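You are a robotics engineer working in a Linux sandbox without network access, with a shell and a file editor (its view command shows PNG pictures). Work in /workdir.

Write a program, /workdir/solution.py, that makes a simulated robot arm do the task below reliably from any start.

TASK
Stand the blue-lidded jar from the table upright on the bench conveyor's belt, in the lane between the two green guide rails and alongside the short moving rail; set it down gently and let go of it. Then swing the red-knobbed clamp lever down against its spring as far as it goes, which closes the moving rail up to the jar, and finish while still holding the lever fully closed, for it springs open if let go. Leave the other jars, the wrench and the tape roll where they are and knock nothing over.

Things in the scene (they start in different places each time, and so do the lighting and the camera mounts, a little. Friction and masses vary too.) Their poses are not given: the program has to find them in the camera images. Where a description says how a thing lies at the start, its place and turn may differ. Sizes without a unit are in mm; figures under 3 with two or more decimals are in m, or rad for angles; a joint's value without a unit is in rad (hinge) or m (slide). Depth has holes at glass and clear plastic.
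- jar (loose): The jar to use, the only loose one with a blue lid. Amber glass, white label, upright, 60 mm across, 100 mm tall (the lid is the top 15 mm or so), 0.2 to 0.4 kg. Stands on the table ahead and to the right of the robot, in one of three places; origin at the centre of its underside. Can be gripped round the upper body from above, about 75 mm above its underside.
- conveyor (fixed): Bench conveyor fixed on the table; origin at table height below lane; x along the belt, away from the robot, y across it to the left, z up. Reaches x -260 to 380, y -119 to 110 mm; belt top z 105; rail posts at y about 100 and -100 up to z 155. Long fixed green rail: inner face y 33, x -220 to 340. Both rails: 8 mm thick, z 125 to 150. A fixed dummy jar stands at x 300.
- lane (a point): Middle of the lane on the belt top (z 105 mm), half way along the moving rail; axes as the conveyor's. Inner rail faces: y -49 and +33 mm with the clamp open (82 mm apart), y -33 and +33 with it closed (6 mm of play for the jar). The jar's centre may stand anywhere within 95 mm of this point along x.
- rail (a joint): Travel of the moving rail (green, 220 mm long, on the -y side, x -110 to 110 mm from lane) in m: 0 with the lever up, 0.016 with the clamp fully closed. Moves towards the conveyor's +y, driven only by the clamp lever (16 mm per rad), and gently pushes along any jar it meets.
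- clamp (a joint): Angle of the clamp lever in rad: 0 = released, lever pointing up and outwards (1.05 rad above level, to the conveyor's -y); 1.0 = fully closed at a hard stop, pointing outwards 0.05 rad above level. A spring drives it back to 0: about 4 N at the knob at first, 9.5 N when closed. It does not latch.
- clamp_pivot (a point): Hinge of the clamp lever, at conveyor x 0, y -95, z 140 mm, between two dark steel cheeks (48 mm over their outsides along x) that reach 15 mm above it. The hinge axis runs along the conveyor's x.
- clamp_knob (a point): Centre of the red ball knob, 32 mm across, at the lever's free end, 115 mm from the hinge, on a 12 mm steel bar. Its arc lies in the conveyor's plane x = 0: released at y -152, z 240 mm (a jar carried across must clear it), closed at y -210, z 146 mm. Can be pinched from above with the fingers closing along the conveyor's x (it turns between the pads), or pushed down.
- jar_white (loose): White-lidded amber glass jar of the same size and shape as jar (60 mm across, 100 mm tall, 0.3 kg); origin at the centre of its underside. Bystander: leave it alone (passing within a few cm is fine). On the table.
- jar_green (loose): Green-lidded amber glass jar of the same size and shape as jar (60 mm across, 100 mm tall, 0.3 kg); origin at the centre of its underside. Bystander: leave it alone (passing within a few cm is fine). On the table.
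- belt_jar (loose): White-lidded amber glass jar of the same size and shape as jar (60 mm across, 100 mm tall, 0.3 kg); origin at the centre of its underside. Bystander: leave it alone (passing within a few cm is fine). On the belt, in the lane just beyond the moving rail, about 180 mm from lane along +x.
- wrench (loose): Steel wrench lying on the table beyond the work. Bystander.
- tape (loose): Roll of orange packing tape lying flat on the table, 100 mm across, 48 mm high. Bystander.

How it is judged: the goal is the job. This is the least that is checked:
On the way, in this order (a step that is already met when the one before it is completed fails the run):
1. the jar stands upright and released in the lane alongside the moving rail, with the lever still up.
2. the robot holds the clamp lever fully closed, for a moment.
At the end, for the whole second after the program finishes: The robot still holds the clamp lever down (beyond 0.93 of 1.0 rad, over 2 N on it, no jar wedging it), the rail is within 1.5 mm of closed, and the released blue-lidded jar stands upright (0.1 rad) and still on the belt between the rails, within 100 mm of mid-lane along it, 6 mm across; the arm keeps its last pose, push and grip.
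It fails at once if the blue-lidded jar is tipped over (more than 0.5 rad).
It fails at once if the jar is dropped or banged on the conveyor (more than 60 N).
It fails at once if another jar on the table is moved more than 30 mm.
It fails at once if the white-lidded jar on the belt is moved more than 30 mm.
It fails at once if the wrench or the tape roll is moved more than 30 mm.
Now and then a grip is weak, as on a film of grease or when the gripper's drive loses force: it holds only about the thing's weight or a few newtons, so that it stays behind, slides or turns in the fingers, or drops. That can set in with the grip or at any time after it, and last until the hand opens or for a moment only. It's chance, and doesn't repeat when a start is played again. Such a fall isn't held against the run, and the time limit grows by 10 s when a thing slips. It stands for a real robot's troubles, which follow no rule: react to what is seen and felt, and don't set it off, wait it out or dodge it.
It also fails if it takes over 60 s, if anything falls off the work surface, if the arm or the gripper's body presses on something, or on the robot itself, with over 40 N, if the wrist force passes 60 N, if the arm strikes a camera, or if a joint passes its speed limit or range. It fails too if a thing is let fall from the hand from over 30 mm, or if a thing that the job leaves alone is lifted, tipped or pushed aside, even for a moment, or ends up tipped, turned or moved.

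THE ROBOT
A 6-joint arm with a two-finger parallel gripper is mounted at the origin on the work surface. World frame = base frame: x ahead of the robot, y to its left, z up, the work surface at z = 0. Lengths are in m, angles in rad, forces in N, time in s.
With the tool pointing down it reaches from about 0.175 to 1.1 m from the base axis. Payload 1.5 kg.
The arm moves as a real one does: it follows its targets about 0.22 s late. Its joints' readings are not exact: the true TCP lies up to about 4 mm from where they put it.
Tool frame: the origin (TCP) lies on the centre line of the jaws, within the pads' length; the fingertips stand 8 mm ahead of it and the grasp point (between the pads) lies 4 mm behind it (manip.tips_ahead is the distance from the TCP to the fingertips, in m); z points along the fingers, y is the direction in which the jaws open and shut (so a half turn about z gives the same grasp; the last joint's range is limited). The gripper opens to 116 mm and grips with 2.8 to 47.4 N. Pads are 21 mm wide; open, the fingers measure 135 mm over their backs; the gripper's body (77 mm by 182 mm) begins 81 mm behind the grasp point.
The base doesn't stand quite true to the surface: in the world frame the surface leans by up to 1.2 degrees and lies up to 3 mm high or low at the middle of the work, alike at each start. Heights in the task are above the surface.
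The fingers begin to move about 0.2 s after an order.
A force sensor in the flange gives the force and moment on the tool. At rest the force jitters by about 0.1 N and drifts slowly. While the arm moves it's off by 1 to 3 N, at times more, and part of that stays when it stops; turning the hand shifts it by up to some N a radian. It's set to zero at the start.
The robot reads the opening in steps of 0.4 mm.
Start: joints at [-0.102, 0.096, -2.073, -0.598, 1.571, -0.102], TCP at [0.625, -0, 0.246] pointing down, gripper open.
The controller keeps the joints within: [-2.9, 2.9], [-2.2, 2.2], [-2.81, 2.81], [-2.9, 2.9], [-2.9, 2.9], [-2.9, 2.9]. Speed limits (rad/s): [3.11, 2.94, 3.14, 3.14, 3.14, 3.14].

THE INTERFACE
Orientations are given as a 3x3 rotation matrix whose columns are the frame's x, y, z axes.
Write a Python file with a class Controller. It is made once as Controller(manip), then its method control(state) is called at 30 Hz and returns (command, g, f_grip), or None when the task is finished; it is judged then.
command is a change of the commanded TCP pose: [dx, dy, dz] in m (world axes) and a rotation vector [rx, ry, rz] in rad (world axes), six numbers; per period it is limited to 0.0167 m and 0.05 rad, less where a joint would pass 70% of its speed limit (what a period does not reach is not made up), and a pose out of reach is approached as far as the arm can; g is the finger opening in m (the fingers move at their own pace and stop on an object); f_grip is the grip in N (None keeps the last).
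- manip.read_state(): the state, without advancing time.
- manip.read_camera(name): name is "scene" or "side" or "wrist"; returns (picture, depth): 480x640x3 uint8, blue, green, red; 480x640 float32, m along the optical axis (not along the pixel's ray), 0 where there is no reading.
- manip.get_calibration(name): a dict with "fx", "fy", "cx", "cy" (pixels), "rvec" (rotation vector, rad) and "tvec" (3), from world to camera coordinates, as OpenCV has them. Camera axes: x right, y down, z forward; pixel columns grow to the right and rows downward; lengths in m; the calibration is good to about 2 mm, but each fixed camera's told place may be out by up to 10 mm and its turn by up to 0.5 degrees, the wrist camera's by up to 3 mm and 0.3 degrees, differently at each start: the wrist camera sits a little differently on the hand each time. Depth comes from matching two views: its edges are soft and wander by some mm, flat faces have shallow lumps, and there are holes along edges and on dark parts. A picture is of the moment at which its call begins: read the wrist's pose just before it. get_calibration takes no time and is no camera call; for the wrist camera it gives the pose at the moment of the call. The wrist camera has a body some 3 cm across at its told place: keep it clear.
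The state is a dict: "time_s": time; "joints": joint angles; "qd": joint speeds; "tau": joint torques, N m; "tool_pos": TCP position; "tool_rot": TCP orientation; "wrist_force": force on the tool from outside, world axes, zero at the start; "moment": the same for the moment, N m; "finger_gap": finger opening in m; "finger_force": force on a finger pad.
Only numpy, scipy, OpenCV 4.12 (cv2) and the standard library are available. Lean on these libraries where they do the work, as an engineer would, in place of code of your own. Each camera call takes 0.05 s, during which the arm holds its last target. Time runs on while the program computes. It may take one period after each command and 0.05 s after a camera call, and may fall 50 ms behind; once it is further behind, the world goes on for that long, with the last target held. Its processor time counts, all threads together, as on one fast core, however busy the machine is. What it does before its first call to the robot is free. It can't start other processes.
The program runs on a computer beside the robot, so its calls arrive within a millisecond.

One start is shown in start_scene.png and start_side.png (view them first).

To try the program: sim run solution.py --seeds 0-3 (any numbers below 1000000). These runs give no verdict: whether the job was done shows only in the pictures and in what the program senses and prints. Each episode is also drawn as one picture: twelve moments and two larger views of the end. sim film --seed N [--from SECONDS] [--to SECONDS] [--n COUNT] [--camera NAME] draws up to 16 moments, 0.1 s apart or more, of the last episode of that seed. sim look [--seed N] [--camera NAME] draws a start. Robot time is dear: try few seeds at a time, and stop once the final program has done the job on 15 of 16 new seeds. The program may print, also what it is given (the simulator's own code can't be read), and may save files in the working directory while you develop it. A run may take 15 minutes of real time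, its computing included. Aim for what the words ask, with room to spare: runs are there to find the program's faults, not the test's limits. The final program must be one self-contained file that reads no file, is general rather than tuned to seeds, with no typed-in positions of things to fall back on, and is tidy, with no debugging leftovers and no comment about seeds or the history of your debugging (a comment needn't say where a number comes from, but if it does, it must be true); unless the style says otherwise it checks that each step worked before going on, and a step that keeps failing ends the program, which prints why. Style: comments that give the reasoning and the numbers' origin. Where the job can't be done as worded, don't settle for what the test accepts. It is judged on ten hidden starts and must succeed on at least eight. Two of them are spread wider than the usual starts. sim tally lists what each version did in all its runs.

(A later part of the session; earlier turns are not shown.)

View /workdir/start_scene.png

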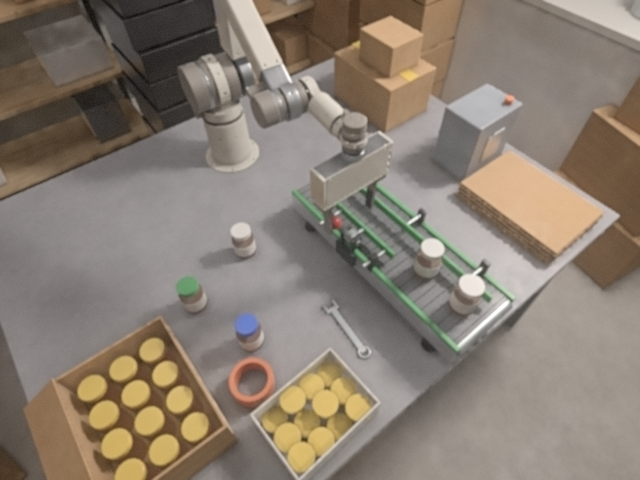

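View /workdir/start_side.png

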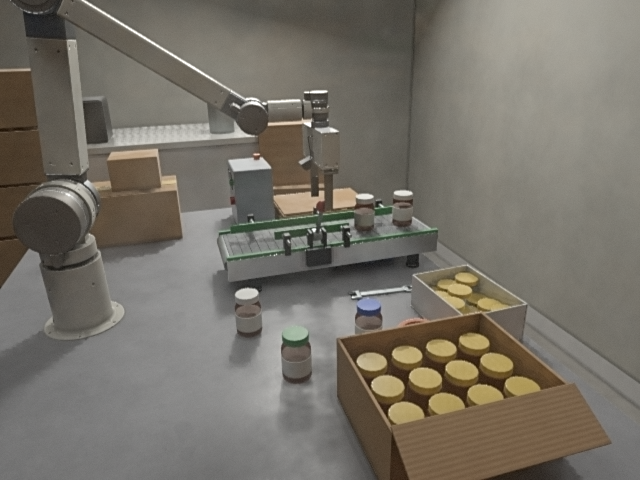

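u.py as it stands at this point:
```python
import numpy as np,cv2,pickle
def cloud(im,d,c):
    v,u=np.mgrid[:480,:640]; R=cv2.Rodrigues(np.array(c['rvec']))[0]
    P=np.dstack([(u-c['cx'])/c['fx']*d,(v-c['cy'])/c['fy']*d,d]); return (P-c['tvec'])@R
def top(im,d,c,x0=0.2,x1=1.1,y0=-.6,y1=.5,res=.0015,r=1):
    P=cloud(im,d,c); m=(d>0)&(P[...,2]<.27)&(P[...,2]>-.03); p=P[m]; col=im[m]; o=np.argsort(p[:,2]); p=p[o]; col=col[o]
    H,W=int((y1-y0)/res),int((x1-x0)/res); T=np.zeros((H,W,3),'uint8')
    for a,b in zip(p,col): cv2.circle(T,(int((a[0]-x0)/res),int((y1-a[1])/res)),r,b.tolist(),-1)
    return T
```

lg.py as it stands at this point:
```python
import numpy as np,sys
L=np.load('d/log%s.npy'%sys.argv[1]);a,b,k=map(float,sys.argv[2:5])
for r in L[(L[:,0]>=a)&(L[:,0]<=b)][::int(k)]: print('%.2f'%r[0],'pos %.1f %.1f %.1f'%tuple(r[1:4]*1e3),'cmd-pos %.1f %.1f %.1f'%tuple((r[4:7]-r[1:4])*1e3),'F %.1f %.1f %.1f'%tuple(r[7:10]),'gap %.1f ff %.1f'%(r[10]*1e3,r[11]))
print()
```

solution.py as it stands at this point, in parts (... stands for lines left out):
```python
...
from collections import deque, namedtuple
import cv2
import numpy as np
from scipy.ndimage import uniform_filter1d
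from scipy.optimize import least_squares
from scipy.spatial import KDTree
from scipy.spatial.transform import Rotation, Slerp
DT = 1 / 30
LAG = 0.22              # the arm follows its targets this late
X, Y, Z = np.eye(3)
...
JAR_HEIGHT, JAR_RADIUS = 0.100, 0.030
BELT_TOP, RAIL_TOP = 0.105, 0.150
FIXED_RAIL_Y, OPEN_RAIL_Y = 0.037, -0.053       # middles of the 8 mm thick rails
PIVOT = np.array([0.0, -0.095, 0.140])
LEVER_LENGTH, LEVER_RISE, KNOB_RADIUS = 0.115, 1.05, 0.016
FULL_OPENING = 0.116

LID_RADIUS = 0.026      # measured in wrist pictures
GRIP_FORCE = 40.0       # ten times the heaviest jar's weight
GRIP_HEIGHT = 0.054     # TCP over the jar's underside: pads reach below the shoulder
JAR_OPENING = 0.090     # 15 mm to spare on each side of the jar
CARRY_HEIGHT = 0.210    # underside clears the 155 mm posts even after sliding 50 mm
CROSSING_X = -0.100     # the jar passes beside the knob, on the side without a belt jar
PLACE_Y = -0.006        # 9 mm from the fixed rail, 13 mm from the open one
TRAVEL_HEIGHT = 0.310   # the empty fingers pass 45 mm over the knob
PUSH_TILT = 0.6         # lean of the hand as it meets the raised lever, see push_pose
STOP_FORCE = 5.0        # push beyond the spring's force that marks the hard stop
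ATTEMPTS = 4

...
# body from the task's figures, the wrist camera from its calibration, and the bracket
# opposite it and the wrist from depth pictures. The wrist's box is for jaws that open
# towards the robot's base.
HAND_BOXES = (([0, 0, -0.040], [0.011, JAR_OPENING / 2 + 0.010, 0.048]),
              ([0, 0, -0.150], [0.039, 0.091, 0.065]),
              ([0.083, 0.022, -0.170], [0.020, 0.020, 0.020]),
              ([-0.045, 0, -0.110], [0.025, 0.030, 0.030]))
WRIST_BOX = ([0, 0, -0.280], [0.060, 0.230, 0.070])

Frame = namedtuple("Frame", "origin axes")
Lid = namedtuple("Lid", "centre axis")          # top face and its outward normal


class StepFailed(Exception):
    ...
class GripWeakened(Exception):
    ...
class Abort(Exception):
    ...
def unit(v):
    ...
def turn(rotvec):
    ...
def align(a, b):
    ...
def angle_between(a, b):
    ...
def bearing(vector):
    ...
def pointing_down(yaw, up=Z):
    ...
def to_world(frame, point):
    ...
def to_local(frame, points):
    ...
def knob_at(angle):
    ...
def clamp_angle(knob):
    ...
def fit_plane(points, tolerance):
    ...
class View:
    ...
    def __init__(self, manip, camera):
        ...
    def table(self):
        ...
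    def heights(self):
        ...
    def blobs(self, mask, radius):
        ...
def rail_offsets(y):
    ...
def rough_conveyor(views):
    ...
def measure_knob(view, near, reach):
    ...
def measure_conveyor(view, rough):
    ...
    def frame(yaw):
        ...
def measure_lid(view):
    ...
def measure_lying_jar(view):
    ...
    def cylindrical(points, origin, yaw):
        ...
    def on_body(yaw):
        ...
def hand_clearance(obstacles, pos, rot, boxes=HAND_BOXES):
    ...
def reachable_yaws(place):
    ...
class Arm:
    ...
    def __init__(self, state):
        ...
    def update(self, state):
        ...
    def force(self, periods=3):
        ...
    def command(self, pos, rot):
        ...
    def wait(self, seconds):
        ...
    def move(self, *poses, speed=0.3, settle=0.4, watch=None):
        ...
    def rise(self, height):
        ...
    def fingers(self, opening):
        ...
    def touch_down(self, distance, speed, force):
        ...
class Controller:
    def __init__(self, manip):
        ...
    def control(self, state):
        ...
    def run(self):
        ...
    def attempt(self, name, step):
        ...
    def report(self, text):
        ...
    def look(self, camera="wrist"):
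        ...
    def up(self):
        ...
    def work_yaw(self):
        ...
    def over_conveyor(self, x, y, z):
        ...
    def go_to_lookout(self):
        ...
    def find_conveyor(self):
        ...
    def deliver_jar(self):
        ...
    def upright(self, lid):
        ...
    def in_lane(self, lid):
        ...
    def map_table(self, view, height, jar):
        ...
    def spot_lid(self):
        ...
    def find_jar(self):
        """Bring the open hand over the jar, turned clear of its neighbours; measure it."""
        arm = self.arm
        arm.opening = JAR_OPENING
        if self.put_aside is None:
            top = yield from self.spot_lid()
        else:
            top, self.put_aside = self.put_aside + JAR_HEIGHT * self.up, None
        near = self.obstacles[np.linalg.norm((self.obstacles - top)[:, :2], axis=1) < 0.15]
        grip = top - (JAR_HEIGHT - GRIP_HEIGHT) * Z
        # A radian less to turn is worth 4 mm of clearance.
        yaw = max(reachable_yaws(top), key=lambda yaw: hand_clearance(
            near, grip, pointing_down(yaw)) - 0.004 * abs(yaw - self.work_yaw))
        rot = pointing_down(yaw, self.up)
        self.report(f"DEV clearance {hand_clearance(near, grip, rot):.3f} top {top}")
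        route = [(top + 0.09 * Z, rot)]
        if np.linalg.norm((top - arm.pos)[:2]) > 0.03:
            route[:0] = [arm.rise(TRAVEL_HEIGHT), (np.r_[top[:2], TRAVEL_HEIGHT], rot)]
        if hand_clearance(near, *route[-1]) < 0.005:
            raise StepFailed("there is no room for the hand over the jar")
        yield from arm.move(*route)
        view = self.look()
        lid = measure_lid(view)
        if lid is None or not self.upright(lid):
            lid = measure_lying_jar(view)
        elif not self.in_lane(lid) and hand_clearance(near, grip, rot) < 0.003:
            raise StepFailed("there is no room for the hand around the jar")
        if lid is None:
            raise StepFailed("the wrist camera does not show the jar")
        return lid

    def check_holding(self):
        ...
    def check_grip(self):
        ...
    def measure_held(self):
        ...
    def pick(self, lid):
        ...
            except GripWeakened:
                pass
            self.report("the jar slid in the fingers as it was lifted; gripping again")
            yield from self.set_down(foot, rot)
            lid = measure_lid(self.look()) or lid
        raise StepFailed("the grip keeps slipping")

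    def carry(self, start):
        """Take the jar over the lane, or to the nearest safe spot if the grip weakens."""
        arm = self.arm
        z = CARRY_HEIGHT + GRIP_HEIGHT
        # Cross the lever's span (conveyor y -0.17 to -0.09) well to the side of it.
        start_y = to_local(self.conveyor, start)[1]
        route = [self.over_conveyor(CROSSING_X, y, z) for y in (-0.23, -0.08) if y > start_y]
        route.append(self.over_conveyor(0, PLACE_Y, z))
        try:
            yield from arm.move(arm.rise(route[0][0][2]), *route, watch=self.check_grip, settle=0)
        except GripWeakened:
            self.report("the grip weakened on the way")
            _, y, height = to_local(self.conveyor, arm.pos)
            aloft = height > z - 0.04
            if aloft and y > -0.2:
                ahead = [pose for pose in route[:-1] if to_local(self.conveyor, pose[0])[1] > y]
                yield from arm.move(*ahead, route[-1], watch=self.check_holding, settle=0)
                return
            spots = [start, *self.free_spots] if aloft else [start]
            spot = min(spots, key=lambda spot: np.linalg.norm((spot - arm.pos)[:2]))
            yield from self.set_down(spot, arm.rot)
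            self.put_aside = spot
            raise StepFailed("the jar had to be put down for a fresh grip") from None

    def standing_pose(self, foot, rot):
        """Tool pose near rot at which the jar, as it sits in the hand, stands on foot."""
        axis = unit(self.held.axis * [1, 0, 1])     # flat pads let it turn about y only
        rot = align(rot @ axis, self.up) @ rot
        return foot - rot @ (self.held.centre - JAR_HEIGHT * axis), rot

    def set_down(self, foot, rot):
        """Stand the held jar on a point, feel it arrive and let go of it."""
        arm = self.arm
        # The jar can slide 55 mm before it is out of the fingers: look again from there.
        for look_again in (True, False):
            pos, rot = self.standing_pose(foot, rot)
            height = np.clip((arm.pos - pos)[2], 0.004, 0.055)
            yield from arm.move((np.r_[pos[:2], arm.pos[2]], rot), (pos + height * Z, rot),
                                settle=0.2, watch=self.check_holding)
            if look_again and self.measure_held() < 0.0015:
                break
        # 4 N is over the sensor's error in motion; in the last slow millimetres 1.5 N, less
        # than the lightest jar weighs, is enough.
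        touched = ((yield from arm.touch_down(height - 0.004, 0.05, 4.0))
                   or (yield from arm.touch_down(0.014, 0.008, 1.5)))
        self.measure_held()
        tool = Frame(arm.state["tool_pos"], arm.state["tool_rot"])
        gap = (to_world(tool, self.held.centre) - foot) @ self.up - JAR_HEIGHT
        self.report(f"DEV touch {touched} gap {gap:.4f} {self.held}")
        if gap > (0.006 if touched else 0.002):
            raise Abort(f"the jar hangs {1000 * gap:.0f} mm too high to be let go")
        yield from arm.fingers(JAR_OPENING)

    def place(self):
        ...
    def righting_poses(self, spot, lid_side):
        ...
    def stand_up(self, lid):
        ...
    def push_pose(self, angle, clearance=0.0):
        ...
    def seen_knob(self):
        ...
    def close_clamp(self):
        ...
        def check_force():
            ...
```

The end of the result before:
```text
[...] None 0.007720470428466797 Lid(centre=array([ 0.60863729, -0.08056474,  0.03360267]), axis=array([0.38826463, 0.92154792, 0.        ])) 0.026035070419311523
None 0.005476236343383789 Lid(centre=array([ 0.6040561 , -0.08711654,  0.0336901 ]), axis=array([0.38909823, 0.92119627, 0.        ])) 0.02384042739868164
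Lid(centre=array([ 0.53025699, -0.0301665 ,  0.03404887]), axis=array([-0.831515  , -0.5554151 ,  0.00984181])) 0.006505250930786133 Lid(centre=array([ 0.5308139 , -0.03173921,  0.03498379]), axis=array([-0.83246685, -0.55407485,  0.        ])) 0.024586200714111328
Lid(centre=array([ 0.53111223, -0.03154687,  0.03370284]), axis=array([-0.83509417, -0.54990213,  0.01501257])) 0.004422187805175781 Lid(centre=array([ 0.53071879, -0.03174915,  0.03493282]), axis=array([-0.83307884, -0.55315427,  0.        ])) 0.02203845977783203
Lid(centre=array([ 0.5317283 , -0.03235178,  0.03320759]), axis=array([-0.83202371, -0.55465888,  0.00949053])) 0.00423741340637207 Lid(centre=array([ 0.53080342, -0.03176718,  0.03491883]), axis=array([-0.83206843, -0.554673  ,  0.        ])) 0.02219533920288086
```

```bash
cd /workdir; python3 - <<'E'
s=open('solution.py').read()
s=s.replace("WRIST_BOX = ([0, 0, -0.280], [0.060, 0.230, 0.070])","WRIST_BOX = ([0, 0, -0.260], [0.060, 0.230, 0.070])")
a="        return foot - rot @ (self.held"
assert a in s
s=s.replace(a,'''        if angle_between(-rot @ Z, self.up) > 1.1:  # the camera would near the table
            raise Abort("the jar has turned too far in the fingers to be stood upright")
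'''+a)
open('solution.py','w').write(s)
E
sed -i 's/0.0605,2.8/0.064,2.8/' inject.py; echo "1.2:drop 1.5:drop 1.8:drop 1.0:drop" > d/inj.txt; cat solution.py devtail.py inject.py > devi.py; sim run devi.py --seeds 11-14
```

```text
seed 11: ran (37.13 s)
  peaks (forces smoothed over 0.04 s; joint_speed as a share of its limit): {'wrist_N': 19.15, 'joint_speed': 0.45}
  printed:
    id 17383
    inject 1.2:drop
    [3.7 s] DEV clearance 0.030 top [ 0.5964 -0.334   0.1027]
    [10.9 s] the grip weakened on the way
    [11.7 s] standing the jar in the lane failed: the jar is not between the fingers
    [14.7 s] DEV clearance 0.030 top [ 0.5559 -0.2458  0.101 ]
    [26.4 s] DEV touch True gap 0.0006 Lid(centre=array([-0.0011,  0.0004, -0.0452]), axis=array([-0.0049, -0.0043, -1.    ]))
    [28.5 s] jar stands in the lane at x 0 mm, y -5 mm
    [30.0 s] DEV shift [ 0.0008 -0.002  -0.0002]
    [35.8 s] clamp held closed: lever seen at 0.988 rad, pushed with 17.6 N
seed 12: ran (51.4 s, 0.12 s of it while the program computed)
  peaks (forces smoothed over 0.04 s; joint_speed as a share of its limit): {'wrist_N': 23.05, 'joint_speed': 0.47}
  printed:
    id 52814
    inject 1.5:drop
    [3.6 s] DEV clearance 0.027 top [ 0.3918 -0.2526  0.0948]
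    [10.7 s] the grip weakened on the way
    [11.4 s] standing the jar in the lane failed: the jar is not between the fingers
    [14.1 s] DEV clearance 0.015 top [ 0.6349 -0.1285  0.0389]
    [16.6 s] the jar lies on its side; standing it up
    [16.6 s] DEV lying Lid(centre=array([ 0.6194, -0.1253,  0.0363]), axis=array([-0.7073, -0.7069,  0.    ])) spot [ 0.3489 -0.1873  0.0063] clear 0.03
    [29.0 s] DEV touch True gap 0.0033 Lid(centre=array([ 0.0337,  0.0002, -0.0335]), axis=array([ 0.702 ,  0.0111, -0.7121]))
    [30.4 s] DEV clearance 0.030 top [ 0.3488 -0.1859  0.1063]
    [39.9 s] DEV touch True gap 0.0003 Lid(centre=array([ 0.0002, -0.0027, -0.0452]), axis=array([ 0.0037, -0.0017, -1.    ]))
    [42.0 s] jar stands in the lane at x 2 mm, y -6 mm
    [43.5 s] DEV shift [-0.0001  0.0007  0.0008]
    [50.0 s] clamp held closed: lever seen at 0.996 rad, pushed with 19.3 N
seed 13: ran (31.01 s, 0.38 s of it while the program computed)
  peaks (forces smoothed over 0.04 s; joint_speed as a share of its limit): {'wrist_N': 4.67, 'joint_speed': 0.45}
  printed:
    id 23702
    inject 1.8:drop
    [3.5 s] DEV clearance 0.030 top [ 0.4589 -0.3287  0.1041]
    [9.1 s] the jar slid in the fingers as it was lifted; gripping again
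    [10.7 s] DEV touch True gap 0.0000 Lid(centre=array([-0.0009, -0.0017, -0.0322]), axis=array([-0.0037, -0.0052, -1.    ]))
    [15.3 s] the grip weakened on the way
    [16.0 s] standing the jar in the lane failed: the jar is not between the fingers
    [18.2 s] DEV clearance 0.000 top [0.8195 0.046  0.0471]
    [20.4 s] the jar lies on its side; standing it up
    [20.4 s] DEV lying Lid(centre=array([0.8102, 0.0392, 0.0336]), axis=array([-0.9406,  0.3395,  0.    ])) spot [ 0.3949 -0.3783  0.0117] clear 0.0
    [20.4 s] standing the jar in the lane failed: there is no room to stand the jar up
    [22.7 s] DEV clearance 0.000 top [0.82   0.0431 0.0486]
    [24.9 s] the jar lies on its side; standing it up
    [24.9 s] DEV lying Lid(centre=array([0.8099, 0.0394, 0.0336]), axis=array([-0.9397,  0.342 ,  0.    ])) spot [ 0.4248 -0.3845  0.0117] clear 0.0
    [24.9 s] standing the jar in the lane failed: there is no room to stand the jar up
    [27.3 s] DEV clearance 0.000 top [0.8143 0.032  0.0437]
    [29.5 s] the jar lies on its side; standing it up
    [29.5 s] DEV lying Lid(centre=array([0.8107, 0.0392, 0.0336]), axis=array([-0.9397,  0.3419,  0.    ])) spot [ 0.3913 -0.3534  0.0112] clear 0.0
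    [29.5 s] standing the jar in the lane failed: there is no room to stand the jar up
    [29.5 s] giving up: standing the jar in the lane failed 4 times
seed 14: ran (28.42 s, 0.06 s of it while the program computed)
  peaks (forces smoothed over 0.04 s; joint_speed as a share of its limit): {'wrist_N': 3.26, 'joint_speed': 0.45}
  printed:
    id 98757
    inject 1.0:drop
    [3.4 s] DEV clearance 0.028 top [ 0.5363 -0.2067  0.1046]
    [10.0 s] the grip weakened on the way
    [10.7 s] standing the jar in the lane failed: the jar is not between the fingers
    [13.6 s] DEV clearance 0.000 top [ 0.56   -0.0817  0.0085]
    [16.2 s] standing the jar in the lane failed: the wrist camera does not show the jar
    [19.0 s] DEV clearance 0.000 top [ 0.5599 -0.0808  0.0081]
    [21.6 s] standing the jar in the lane failed: the wrist camera does not show the jar
    [24.4 s] DEV clearance 0.000 top [ 0.5609 -0.0803  0.0081]
    [27.0 s] standing the jar in the lane failed: the wrist camera does not show the jar
    [27.0 s] giving up: standing the jar in the lane failed 4 times
seed 11 drawn, picture: /workdir/pics/film_21_11.png
seed 12 drawn, picture: /workdir/pics/film_21_12.png
seed 13 drawn, picture: /workdir/pics/film_21_13.png
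seed 14 drawn, picture: /workdir/pics/film_21_14.png
4 run
```

```bash
cd /workdir; python3 -c "
from u import *
r=[]
for i in ('23702','98757'):
  f=pickle.load(open('d/fr%s.pkl'%i,'rb')); r.append(np.hstack([f[-2][3][0],f[-1][3][0]]))
cv2.imwrite('d/m.png',np.vstack(r))"; python3 lg.py 52814 27.6 29.8 3; sim film --seed 12 --from 16.5 --to 31.5 --n 16 --camera side
```

View /workdir/d/m.png

```text
27.62 pos 349.4 -186.2 100.8 cmd-pos 0.0 -0.2 -0.5 F 0.2 0.7 -4.0 gap 58.9 ff 40.0
27.72 pos 349.4 -186.1 100.7 cmd-pos -0.0 -0.3 -5.4 F 0.3 0.8 -3.7 gap 58.9 ff 40.0
27.82 pos 349.6 -186.1 99.9 cmd-pos -0.2 -0.3 -9.6 F 0.2 0.8 -3.1 gap 58.9 ff 40.0
27.92 pos 350.3 -186.3 97.3 cmd-pos -0.9 -0.2 -12.0 F 0.2 0.5 -2.7 gap 58.9 ff 40.0
28.02 pos 350.4 -186.3 92.9 cmd-pos -1.1 -0.2 -12.6 F 0.8 0.6 -2.9 gap 58.9 ff 40.0
28.12 pos 350.5 -186.3 88.1 cmd-pos -1.2 -0.2 -12.8 F 0.6 0.5 -3.3 gap 58.9 ff 40.0
28.22 pos 350.6 -186.3 83.3 cmd-pos -1.3 -0.2 -13.0 F 0.6 0.8 -2.9 gap 58.9 ff 40.0
28.32 pos 350.6 -186.3 78.4 cmd-pos -1.3 -0.2 -13.1 F 1.2 0.5 -2.6 gap 58.9 ff 40.0
28.42 pos 350.5 -186.3 73.4 cmd-pos -1.1 -0.2 -10.3 F 0.7 0.9 -2.6 gap 58.9 ff 40.0
28.52 pos 350.1 -186.1 68.7 cmd-pos -0.7 -0.3 -6.4 F 0.1 0.7 -3.2 gap 58.9 ff 40.0
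28.62 pos 349.8 -186.1 65.6 cmd-pos -0.4 -0.4 -4.1 F 0.8 0.6 -3.3 gap 58.9 ff 40.0
28.72 pos 349.8 -186.1 64.1 cmd-pos -0.4 -0.4 -3.4 F 0.6 0.8 -3.2 gap 58.9 ff 40.0
28.82 pos 349.9 -186.1 63.1 cmd-pos -0.5 -0.4 -3.2 F 0.2 1.1 -3.0 gap 58.9 ff 40.0
28.92 pos 349.9 -186.1 62.1 cmd-pos -0.5 -0.4 -3.0 F 0.9 0.7 -2.6 gap 58.9 ff 40.0
29.07 pos 350.4 -186.6 62.1 cmd-pos -1.1 0.2 -1.2 F -0.6 2.3 10.7 gap 58.9 ff 40.0
29.17 pos 350.4 -186.7 62.1 cmd-pos -1.0 0.2 -1.2 F -0.5 3.1 10.6 gap 58.9 ff 40.0
29.27 pos 350.3 -186.4 61.7 cmd-pos -0.9 -0.1 -0.9 F 0.5 0.9 -0.9 gap 60.4 ff 0.0
29.37 pos 350.3 -186.4 61.8 cmd-pos -0.9 -0.1 -0.9 F 0.7 1.1 -0.5 gap 71.0 ff 0.0
29.47 pos 350.3 -186.3 61.7 cmd-pos -1.0 -0.2 -0.8 F 0.2 1.1 -0.7 gap 84.1 ff 0.0
29.57 pos 350.3 -186.3 61.7 cmd-pos -1.0 -0.2 -0.8 F 0.6 1.1 -0.6 gap 89.1 ff 0.0
29.67 pos 350.0 -186.5 61.5 cmd-pos -0.6 0.0 -0.7 F 0.6 0.8 -0.5 gap 89.8 ff 0.0
29.77 pos 349.6 -186.6 61.3 cmd-pos -0.2 0.1 1.8 F 0.7 0.8 -0.3 gap 89.8 ff 0.0

picture: /workdir/pics/part_1_12.png
```

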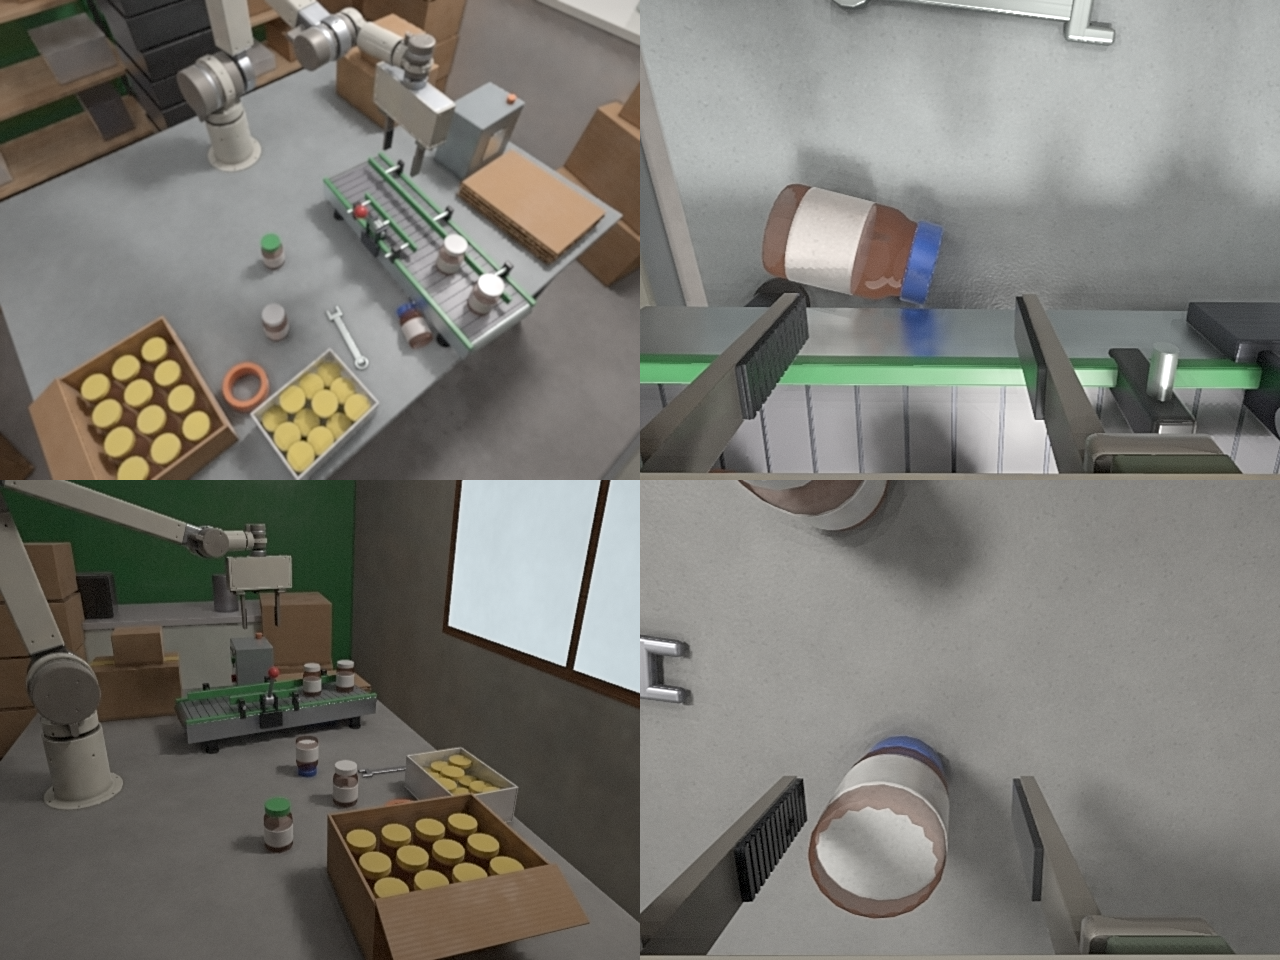

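```bash
cd /workdir; python3 - <<'E'
s=open('solution.py').read()
def between(a,b,new):
    global s
    i=s.index(a); j=s.index(b,i); s=s[:i]+new+s[j:]
def rep(a,b):
    global s
    assert a in s,a; s=s.replace(a,b)
between("    def carry(","            spot = min",'''    def carry_route(self, start):
        """Waypoints of the jar's underside, in the conveyor frame, from start to the lane.

        A glass jar is carried no higher than need be. It climbs beside the conveyor and
        crosses the lever's span (y -0.17 to -0.09) well to the side of the lever.
        """
        x, y, _ = to_local(self.conveyor, start)
        route = [(x, y, CARRY_HEIGHT)]
        climb = (CROSSING_X, -0.29)     # out here the hand's body clears the knob at any yaw
        if y < climb[1]:
            things = to_local(self.conveyor, self.obstacles)
            # 42 mm for jar and fingers, 18 for the fixed camera's error, 30 to spare.
            distance, _ = KDTree(np.linspace((x, y), climb, 30)).query(
                things[:, :2], distance_upper_bound=0.09)
            low = min(things[np.isfinite(distance), 2].max(initial=0) + MAX_SLIDE, CARRY_HEIGHT)
            route = [(x, y, low), (*climb, low)]
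        route += [(CROSSING_X, ahead, CARRY_HEIGHT) for ahead in (-0.25, -0.08) if ahead > y]
        return route + [(0, PLACE_Y, CARRY_HEIGHT)]

    def carry(self, start):
        """Take the jar over the lane, or to the nearest safe spot if the grip weakens."""
        arm = self.arm
        lift, *route = [self.over_conveyor(x, y, z + GRIP_HEIGHT)
                        for x, y, z in self.carry_route(start)]
        try:
            yield from arm.move((lift[0], arm.rot), *route, watch=self.check_grip, settle=0)
        except GripWeakened:
            self.report("the grip weakened on the way")
            _, y, z = to_local(self.conveyor, arm.pos)
            if y > -0.2 and z - GRIP_HEIGHT > CARRY_HEIGHT - 0.03:  # the lane is nearest
                ahead = [pose for pose in route[:-1] if to_local(self.conveyor, pose[0])[1] > y]
                yield from arm.move(*ahead, route[-1], watch=self.check_holding, settle=0)
                return
            spots = np.vstack([start, self.free_spots])
''')
rep("spot = min(spots, key=lambda spot: np.linalg.norm((spot - arm.pos)[:2]))","spot = spots[np.linalg.norm((spots - arm.pos)[:, :2], axis=1).argmin()]")
between("CARRY_HEIGHT = ","CROSSING_X =",'''MAX_SLIDE = 0.055       # gripped so, the jar slides this far before it is out of the hand
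CARRY_HEIGHT = 0.155 + MAX_SLIDE    # even a sliding jar clears the rail posts
''')
rep("# The jar can slide 55 mm before it is out of the fingers: look again from there.","# Come down fast only as far as a jar that has slid could bear, then look again.")
rep("0.004, 0.055)","0.004, MAX_SLIDE)")
rep("        route = [(top + 0.09 * Z, rot)]\n","        # Look from 90 mm over the lid, but always from above a standing jar's height.\n        route = [(np.r_[top[:2], max(top[2] + 0.09, 0.15)], rot)]\n")
s=''.join(l for l in s.splitlines(True) if 'DEV' not in l)
open('solution.py','w').write(s)
E
cat >> inject.py <<'E'
    def close_clamp(s):
        yield from super().close_clamp()
        if s.mode=='weak' and not hasattr(s,'again'):
            s.again=1; raise StepFailed('injected')
E
echo "0.7:drop 1.4:drop 0.9:weak" > d/inj.txt; cat solution.py devtail.py inject.py > devi.py; sim run devi.py --seeds 13-15; sed -n '/^class Controller/,$p' solution.py
```

```text
seed 13: ran (52.23 s, 0.07 s of it while the program computed)
  peaks (forces smoothed over 0.04 s; joint_speed as a share of its limit): {'wrist_N': 18.72, 'joint_speed': 0.44}
  printed:
    id 23702
    inject 1.4:drop
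    [10.5 s] the grip weakened on the way
    [11.2 s] standing the jar in the lane failed: the jar is not between the fingers
    [16.4 s] the jar lies on its side; standing it up
    [42.7 s] jar stands in the lane at x 1 mm, y -6 mm
    [50.9 s] clamp held closed: lever seen at 0.997 rad, pushed with 16.5 N
seed 14: ran (36.2 s)
  peaks (forces smoothed over 0.04 s; joint_speed as a share of its limit): {'wrist_N': 19.93, 'joint_speed': 0.45}
  printed:
    id 98757
    inject 0.7:drop
    [9.7 s] the grip weakened on the way
    [10.4 s] standing the jar in the lane failed: the jar is not between the fingers
    [27.2 s] jar stands in the lane at x -0 mm, y -6 mm
    [34.9 s] clamp held closed: lever seen at 0.992 rad, pushed with 17.2 N
seed 15: ran (45.28 s)
  peaks (forces smoothed over 0.04 s; joint_speed as a share of its limit): {'wrist_N': 26.19, 'joint_speed': 0.46}
  printed:
    id 96527
    inject 0.9:weak
    [10.0 s] the grip weakened on the way
    [14.3 s] standing the jar in the lane failed: the jar had to be put down for a fresh grip
    [26.3 s] jar stands in the lane at x -1 mm, y -5 mm
    [34.1 s] clamp held closed: lever seen at 0.995 rad, pushed with 20.5 N
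    [34.1 s] closing the clamp failed: injected
    [43.9 s] clamp held closed: lever seen at 0.995 rad, pushed with 19.8 N
seed 13 drawn, picture: /workdir/pics/film_24_13.png
seed 14 drawn, picture: /workdir/pics/film_24_14.png
seed 15 drawn, picture: /workdir/pics/film_24_15.png
3 run
class Controller:
    def __init__(self, manip):
        self.manip = manip
        self.arm = Arm(manip.read_state())
        self.conveyor = None    # its frame
        self.obstacles = None   # points of everything on the table but the jar
        self.free_spots = None  # table points with room for the jar and the hand
        self.held = None        # the gripped jar's lid in the tool frame
        self.put_aside = None   # where the jar was just stood for a fresh grip
        self.program = self.run()

    def control(self, state):
        self.arm.update(state)
        return next(self.program, None)

    def run(self):
        try:
            yield from self.attempt("finding the conveyor", self.find_conveyor)
            yield from self.attempt("standing the jar in the lane", self.deliver_jar)
            yield from self.attempt("closing the clamp", self.close_clamp)
        except Abort as reason:
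            self.report(f"giving up: {reason}")

    def attempt(self, name, step):
        for _ in range(ATTEMPTS):
            try:
                return (yield from step())
            except StepFailed as failure:
                self.report(f"{name} failed: {failure}")
        raise Abort(f"{name} failed {ATTEMPTS} times")

    def report(self, text):
        print(f"[{self.arm.state['time_s']:.1f} s] {text}")

    def look(self, camera="wrist"):
        return View(self.manip, camera)

    @property
    def up(self):
        return self.conveyor.axes[:, 2]

    @property
    def work_yaw(self):
        """Jaws along the belt, the camera on the lever's side."""
        return bearing(self.conveyor.axes @ X) - np.pi / 2

    def over_conveyor(self, x, y, z):
        """Tool pose, pointing down, at a place in the conveyor frame."""
        return to_world(self.conveyor, [x, y, z]), pointing_down(self.work_yaw, self.up)

    def go_to_lookout(self):
        """From here the wrist camera sees the knob and both rails ahead of the fingers,
        and the arm hides none of the table's jars from the fixed cameras."""
        lookout = self.over_conveyor(0, -0.05, 0.36)
        if np.linalg.norm(self.arm.pos - lookout[0]) > 0.03:
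            yield from self.arm.move(self.arm.rise(TRAVEL_HEIGHT), lookout, settle=0.5)

    def find_conveyor(self):
        arm = self.arm
        # The fingers start level with the knob and may hide it: go straight up first.
        yield from arm.move(arm.rise(0.42), settle=0.1)
        self.conveyor = rough_conveyor([self.look("side"), self.look("scene")])
        yield from self.go_to_lookout()
        self.conveyor = measure_conveyor(self.look(), self.conveyor)

    # ---- the jar

    def deliver_jar(self):
        lid = yield from self.find_jar()
        if not self.upright(lid):
            self.report("the jar lies on its side; standing it up")
            yield from self.stand_up(lid)
            lid = yield from self.find_jar()
            if not self.upright(lid):
                raise StepFailed("the jar still lies on its side")
        if not self.in_lane(lid):
            foot = yield from self.pick(lid)
            yield from self.carry(foot)
            yield from self.place()

    def upright(self, lid):
        return angle_between(lid.axis, self.up) < 0.5

    def in_lane(self, lid):
        """Upright on the belt between the open rails, well within the moving rail."""
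        x, y, z = to_local(self.conveyor, lid.centre)
        return (abs(x) < 0.08 and -0.022 < y < 0.006
                and abs(z - BELT_TOP - JAR_HEIGHT) < 0.005
                and angle_between(lid.axis, self.conveyor.axes[:, 2]) < 0.1)

    def map_table(self, view, height, jar):
        """Note the obstacles and the free spots from a fixed camera's view."""
        in_reach = view.valid & (np.hypot(view.points[..., 0], view.points[..., 1]) < 1.0)
        things = view.points[in_reach & (height > 0.02) & (height < 0.27)]
        things = things[np.linalg.norm((things - jar)[:, :2], axis=1) > JAR_RADIUS + 0.012]
        # The hand may hide the lever, so its known shape is added.
        lever = [to_world(self.conveyor, point + side * KNOB_RADIUS)
                 for point in np.linspace(PIVOT, knob_at(0), 12) for side in (X, -X, -Y, Z)]
        self.obstacles = np.vstack([things, lever])
        spots = view.points[in_reach & (np.abs(height) < 0.004)][::23]
        room, _ = KDTree(self.obstacles[::3, :2]).query(spots[:, :2], distance_upper_bound=0.1)
        beside = to_local(self.conveyor, spots)[:, 1] < -0.22
        radius = np.hypot(spots[:, 0], spots[:, 1])
        easy_reach = (radius > 0.38) & (radius < 0.8) & (spots[:, 0] > 0.1)
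        spots = spots[(room > 0.08) & beside & easy_reach]
        # A fixed camera's heights are rough: put the spots on the table as measured.
        self.free_spots = spots - np.outer(to_local(self.conveyor, spots)[:, 2], self.up)

    def spot_lid(self):
        """The lid's rough place; maps the table from the same picture."""
        yield from self.go_to_lookout()
        for camera in ("scene", "side", "wrist"):
            view = self.look(camera)
            height = view.heights()
            in_reach = np.hypot(view.points[..., 0], view.points[..., 1]) < 1.1
            blobs = view.blobs(view.blue & in_reach & (height > 0) & (height < 0.26), LID_RADIUS)
            if blobs:
                top = np.median(blobs[0], axis=0)
                self.map_table(view, height, top)
                return top
        raise StepFailed("no camera shows a blue lid")

    def find_jar(self):
        """Bring the open hand over the jar, turned clear of its neighbours; measure it."""
        arm = self.arm
        arm.opening = JAR_OPENING
        if self.put_aside is None:
            top = yield from self.spot_lid()
        else:
            top, self.put_aside = self.put_aside + JAR_HEIGHT * self.up, None
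        near = self.obstacles[np.linalg.norm((self.obstacles - top)[:, :2], axis=1) < 0.15]
        grip = top - (JAR_HEIGHT - GRIP_HEIGHT) * Z
        # A radian less to turn is worth 4 mm of clearance.
        yaw = max(reachable_yaws(top), key=lambda yaw: hand_clearance(
            near, grip, pointing_down(yaw)) - 0.004 * abs(yaw - self.work_yaw))
        rot = pointing_down(yaw, self.up)
        # Look from 90 mm over the lid, but always from above a standing jar's height.
        route = [(np.r_[top[:2], max(top[2] + 0.09, 0.15)], rot)]
        if np.linalg.norm((top - arm.pos)[:2]) > 0.03:
            route[:0] = [arm.rise(TRAVEL_HEIGHT), (np.r_[top[:2], TRAVEL_HEIGHT], rot)]
        if hand_clearance(near, *route[-1]) < 0.005:
            raise StepFailed("there is no room for the hand over the jar")
        yield from arm.move(*route)
        view = self.look()
        lid = measure_lid(view)
        if lid is None or not self.upright(lid):
            lid = measure_lying_jar(view)
        elif not self.in_lane(lid) and hand_clearance(near, grip, rot) < 0.003:
            raise StepFailed("there is no room for the hand around the jar")
        if lid is None:
            raise StepFailed("the wrist camera does not show the jar")
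        return lid

    def check_holding(self):
        """Fingers closer together than the lid is wide hold nothing."""
        if self.arm.state["finger_gap"] < 2 * LID_RADIUS - 0.010:
            raise StepFailed("the jar is not between the fingers")

    def check_grip(self):
        """A sound grip reads its full force; slipping ones have read under half of it."""
        self.check_holding()
        if self.arm.state["finger_force"] < 0.7 * GRIP_FORCE:
            raise GripWeakened

    def measure_held(self):
        """Update where the jar sits in the hand; returns how far it has moved there."""
        self.check_holding()
        view = self.look()
        lid, before = measure_lid(view), self.held
        if lid is not None:
            self.held = Lid(to_local(view.tool, lid.centre), lid.axis @ view.tool.axes)
        return np.linalg.norm(self.held.centre - before.centre)

    def pick(self, lid):
        """Grip the jar and lift it a little to see that it comes along; if it does not,
        stand it back and grip afresh. Returns the point where it stood."""
        arm = self.arm
        rot = arm.rot
        for _ in range(ATTEMPTS):
            foot = lid.centre - JAR_HEIGHT * self.up
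            grip = foot + GRIP_HEIGHT * self.up
            centred = grip + 0.7 * (arm.pos - grip)[2] * self.up
            yield from arm.move((centred, rot), (grip, rot), speed=0.2, settle=0.2)
            yield from arm.fingers(0.0)
            self.held = Lid((GRIP_HEIGHT - JAR_HEIGHT) * Z, -Z)
            self.measure_held()
            try:
                yield from arm.move((grip + 0.015 * self.up, rot), settle=0.2)
                self.check_grip()
                if self.measure_held() < 0.003:
                    return foot
            except GripWeakened:
                pass
            self.report("the jar slid in the fingers as it was lifted; gripping again")
            yield from self.set_down(foot, rot)
            lid = measure_lid(self.look()) or lid
        raise StepFailed("the grip keeps slipping")

    def carry_route(self, start):
        """Waypoints of the jar's underside, in the conveyor frame, from start to the lane.

        A glass jar is carried no higher than need be. It climbs beside the conveyor and
        crosses the lever's span (y -0.17 to -0.09) well to the side of the lever.
        """
        x, y, _ = to_local(self.conveyor, start)
        route = [(x, y, CARRY_HEIGHT)]
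        climb = (CROSSING_X, -0.29)     # out here the hand's body clears the knob at any yaw
        if y < climb[1]:
            things = to_local(self.conveyor, self.obstacles)
            # 42 mm for jar and fingers, 18 for the fixed camera's error, 30 to spare.
            distance, _ = KDTree(np.linspace((x, y), climb, 30)).query(
                things[:, :2], distance_upper_bound=0.09)
            low = min(things[np.isfinite(distance), 2].max(initial=0) + MAX_SLIDE, CARRY_HEIGHT)
            route = [(x, y, low), (*climb, low)]
        route += [(CROSSING_X, ahead, CARRY_HEIGHT) for ahead in (-0.25, -0.08) if ahead > y]
        return route + [(0, PLACE_Y, CARRY_HEIGHT)]

    def carry(self, start):
        """Take the jar over the lane, or to the nearest safe spot if the grip weakens."""
        arm = self.arm
        lift, *route = [self.over_conveyor(x, y, z + GRIP_HEIGHT)
                        for x, y, z in self.carry_route(start)]
        try:
            yield from arm.move((lift[0], arm.rot), *route, watch=self.check_grip, settle=0)
        except GripWeakened:
            self.report("the grip weakened on the way")
            _, y, z = to_local(self.conveyor, arm.pos)
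            if y > -0.2 and z - GRIP_HEIGHT > CARRY_HEIGHT - 0.03:  # the lane is nearest
                ahead = [pose for pose in route[:-1] if to_local(self.conveyor, pose[0])[1] > y]
                yield from arm.move(*ahead, route[-1], watch=self.check_holding, settle=0)
                return
            spots = np.vstack([start, self.free_spots])
            spot = spots[np.linalg.norm((spots - arm.pos)[:, :2], axis=1).argmin()]
            yield from self.set_down(spot, arm.rot)
            self.put_aside = spot
            raise StepFailed("the jar had to be put down for a fresh grip") from None

    def standing_pose(self, foot, rot):
        """Tool pose near rot at which the jar, as it sits in the hand, stands on foot."""
        axis = unit(self.held.axis * [1, 0, 1])     # flat pads let it turn about y only
        rot = align(rot @ axis, self.up) @ rot
        if angle_between(-rot @ Z, self.up) > 1.1:  # the camera would near the table
            raise Abort("the jar has turned too far in the fingers to be stood upright")
        return foot - rot @ (self.held.centre - JAR_HEIGHT * axis), rot

    def set_down(self, foot, rot):
        """Stand the held jar on a point, feel it arrive and let go of it."""
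        arm = self.arm
        # Come down fast only as far as a jar that has slid could bear, then look again.
        for look_again in (True, False):
            pos, rot = self.standing_pose(foot, rot)
            height = np.clip((arm.pos - pos)[2], 0.004, MAX_SLIDE)
            yield from arm.move((np.r_[pos[:2], arm.pos[2]], rot), (pos + height * Z, rot),
                                settle=0.2, watch=self.check_holding)
            if look_again and self.measure_held() < 0.0015:
                break
        # 4 N is over the sensor's error in motion; in the last slow millimetres 1.5 N, less
        # than the lightest jar weighs, is enough.
        touched = ((yield from arm.touch_down(height - 0.004, 0.05, 4.0))
                   or (yield from arm.touch_down(0.014, 0.008, 1.5)))
        self.measure_held()
        tool = Frame(arm.state["tool_pos"], arm.state["tool_rot"])
        gap = (to_world(tool, self.held.centre) - foot) @ self.up - JAR_HEIGHT
        if gap > (0.006 if touched else 0.002):
            raise Abort(f"the jar hangs {1000 * gap:.0f} mm too high to be let go")
        yield from arm.fingers(JAR_OPENING)

    def place(self):
        arm = self.arm
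        yield from self.set_down(*self.over_conveyor(0, PLACE_Y, BELT_TOP))
        yield from arm.move(arm.rise(TRAVEL_HEIGHT))
        lid = measure_lid(self.look())
        if lid is None or not self.in_lane(lid):
            raise StepFailed("the released jar does not stand in the lane")
        x, y, _ = 1000 * to_local(self.conveyor, lid.centre)
        self.report(f"jar stands in the lane at x {x:.0f} mm, y {y:.0f} mm")

    # ---- a jar that fell on its side after a slip

    def righting_poses(self, spot, lid_side):
        """Tool poses at a spot: square on the lying jar, leaning 45 degrees towards its lid,
        and 45 degrees the other way with the jar upright. The jaws open towards the base,
        so the lean is sideways, where the wrist is far from its limits."""
        rot = pointing_down(bearing(spot) - np.pi / 2, self.up)
        lean = turn(lid_side * np.pi / 4 * Y)
        lying = spot + JAR_RADIUS * self.up
        return (lying, rot), (lying, rot @ lean.T), (spot + GRIP_HEIGHT * self.up, rot @ lean)

    def stand_up(self, lid):
        """Lay the jar where there is room to lean the hand, then turn it upright."""
        arm = self.arm
        grip = lid.centre - (JAR_HEIGHT - GRIP_HEIGHT) * lid.axis
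        self.obstacles = self.obstacles[np.linalg.norm(self.obstacles - grip, axis=1) > 0.065]
        lowest_yaw = reachable_yaws(grip).min()
        rot = pointing_down(lowest_yaw + (bearing(lid.axis) - lowest_yaw) % np.pi, self.up)
        lid_side = np.sign(lid.axis @ rot @ X)
        spots = sorted(self.free_spots[::3], key=lambda spot: np.linalg.norm(spot - grip))
        spot = next((spot for spot in spots if all(
            hand_clearance(self.obstacles[::7], *pose, (*HAND_BOXES, WRIST_BOX)) > 0.029
            for pose in self.righting_poses(spot, lid_side)[1:])), None)
        if spot is None or hand_clearance(self.obstacles, grip, rot) < 0.003:
            raise StepFailed("there is no room to stand the jar up")
        square, leaning, standing = self.righting_poses(spot, lid_side)

        yield from arm.move((np.r_[grip[:2], arm.pos[2]], rot), (grip, rot), speed=0.2, settle=0.2)
        yield from arm.fingers(0.0)
        over = (JAR_HEIGHT + 0.03) * Z if grip[2] < BELT_TOP else (TRAVEL_HEIGHT - 0.01) * Z
        yield from arm.move(arm.rise((square[0] + over)[2]), (square[0] + over, square[1]),
                            (square[0] + 0.008 * Z, square[1]), watch=self.check_holding)
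        if not (yield from arm.touch_down(0.025, 0.015, 1.5)):
            self.report("the lying jar met the table unfelt")
        yield from arm.fingers(JAR_OPENING)

        yield from arm.move(leaning, settle=0.1)
        yield from arm.fingers(0.0)
        axis = self.up @ standing[1]
        self.held = Lid((JAR_HEIGHT - GRIP_HEIGHT) * axis, axis)
        aloft = standing[0] + 0.04 * Z      # the jar's foot swings 30 mm over the table
        yield from arm.move((aloft, leaning[1]), (aloft, standing[1]), watch=self.check_holding,
                            settle=0)
        yield from self.set_down(spot, standing[1])
        yield from arm.move((arm.pos + 0.08 * Z, arm.rot), settle=0)
        self.put_aside = spot

    # ---- the clamp

    def push_pose(self, angle, clearance=0.0):
        """Tool pose that puts the flat of the fingertips on the knob at a clamp angle.

        The raised knob moves mostly sideways, so a vertical push could jam by friction.
        The hand therefore starts leaning, 0.45 rad off the knob's path, and comes upright
        with the lever. The rest of the lever's turn rolls the ball 6 mm along the 21 mm
        wide fingertips, ending in their middle.
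        """
        tilt = PUSH_TILT * (1 - angle)
        rot = turn(-tilt * self.conveyor.axes[:, 0]) @ self.over_conveyor(0, 0, 0)[1]
        roll = KNOB_RADIUS * (1 - PUSH_TILT) * (1 - angle)
        knob_in_tool = [roll, 0, self.manip.tips_ahead + KNOB_RADIUS + clearance]
        return to_world(self.conveyor, knob_at(angle)) - rot @ knob_in_tool, rot

    def seen_knob(self):
        """Knob centre in the conveyor frame, wherever it is on its arc."""
        mid_arc = to_world(self.conveyor, knob_at(0.5))
        return to_local(self.conveyor, measure_knob(self.look(), mid_arc, 0.09))

    def close_clamp(self):
        arm = self.arm
        # After a failed try, let the lever back up along its arc instead of flying open.
        back = [self.push_pose(angle, 0.004) for angle in np.linspace(1, 0, 20)]
        back = [pose for pose in back if pose[0][2] > arm.pos[2]]
        if back:
            yield from arm.move(*back, self.push_pose(0, 0.05), speed=0.1)
        free = arm.force(6)

        def check_force():
            # Three times the spring's greatest force, half the wrist's limit.
            if np.linalg.norm(arm.force() - free) > 30:
                raise StepFailed("the lever is blocked")

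        arm.opening = 0.004     # the two tips make one face, about 20 mm square
        yield from arm.move(self.push_pose(0, 0.05), self.push_pose(0, 0.02))
        shift = self.seen_knob() - knob_at(0)
        if np.linalg.norm(shift) > 0.010:
            raise StepFailed("the knob is not at its released place")
        self.conveyor = Frame(to_world(self.conveyor, shift), self.conveyor.axes)

        # Stop 6 mm short of the hard stop and find it by force.
        arc = [self.push_pose(angle) for angle in np.linspace(0, 0.95, 20)]
        yield from arm.move(*arc, speed=0.05, watch=check_force)
        stopped = yield from arm.touch_down(0.014, 0.005, STOP_FORCE)
        yield from arm.wait(0.6)
        push = (arm.force(6) - free)[2]
        angle = clamp_angle(self.seen_knob())
        status = f"lever seen at {angle:.3f} rad, pushed with {push:.1f} N"
        if not stopped or angle < 0.97 or push < 8:
            raise StepFailed(f"the hard stop was not reached: {status}")
        self.report(f"clamp held closed: {status}")
```

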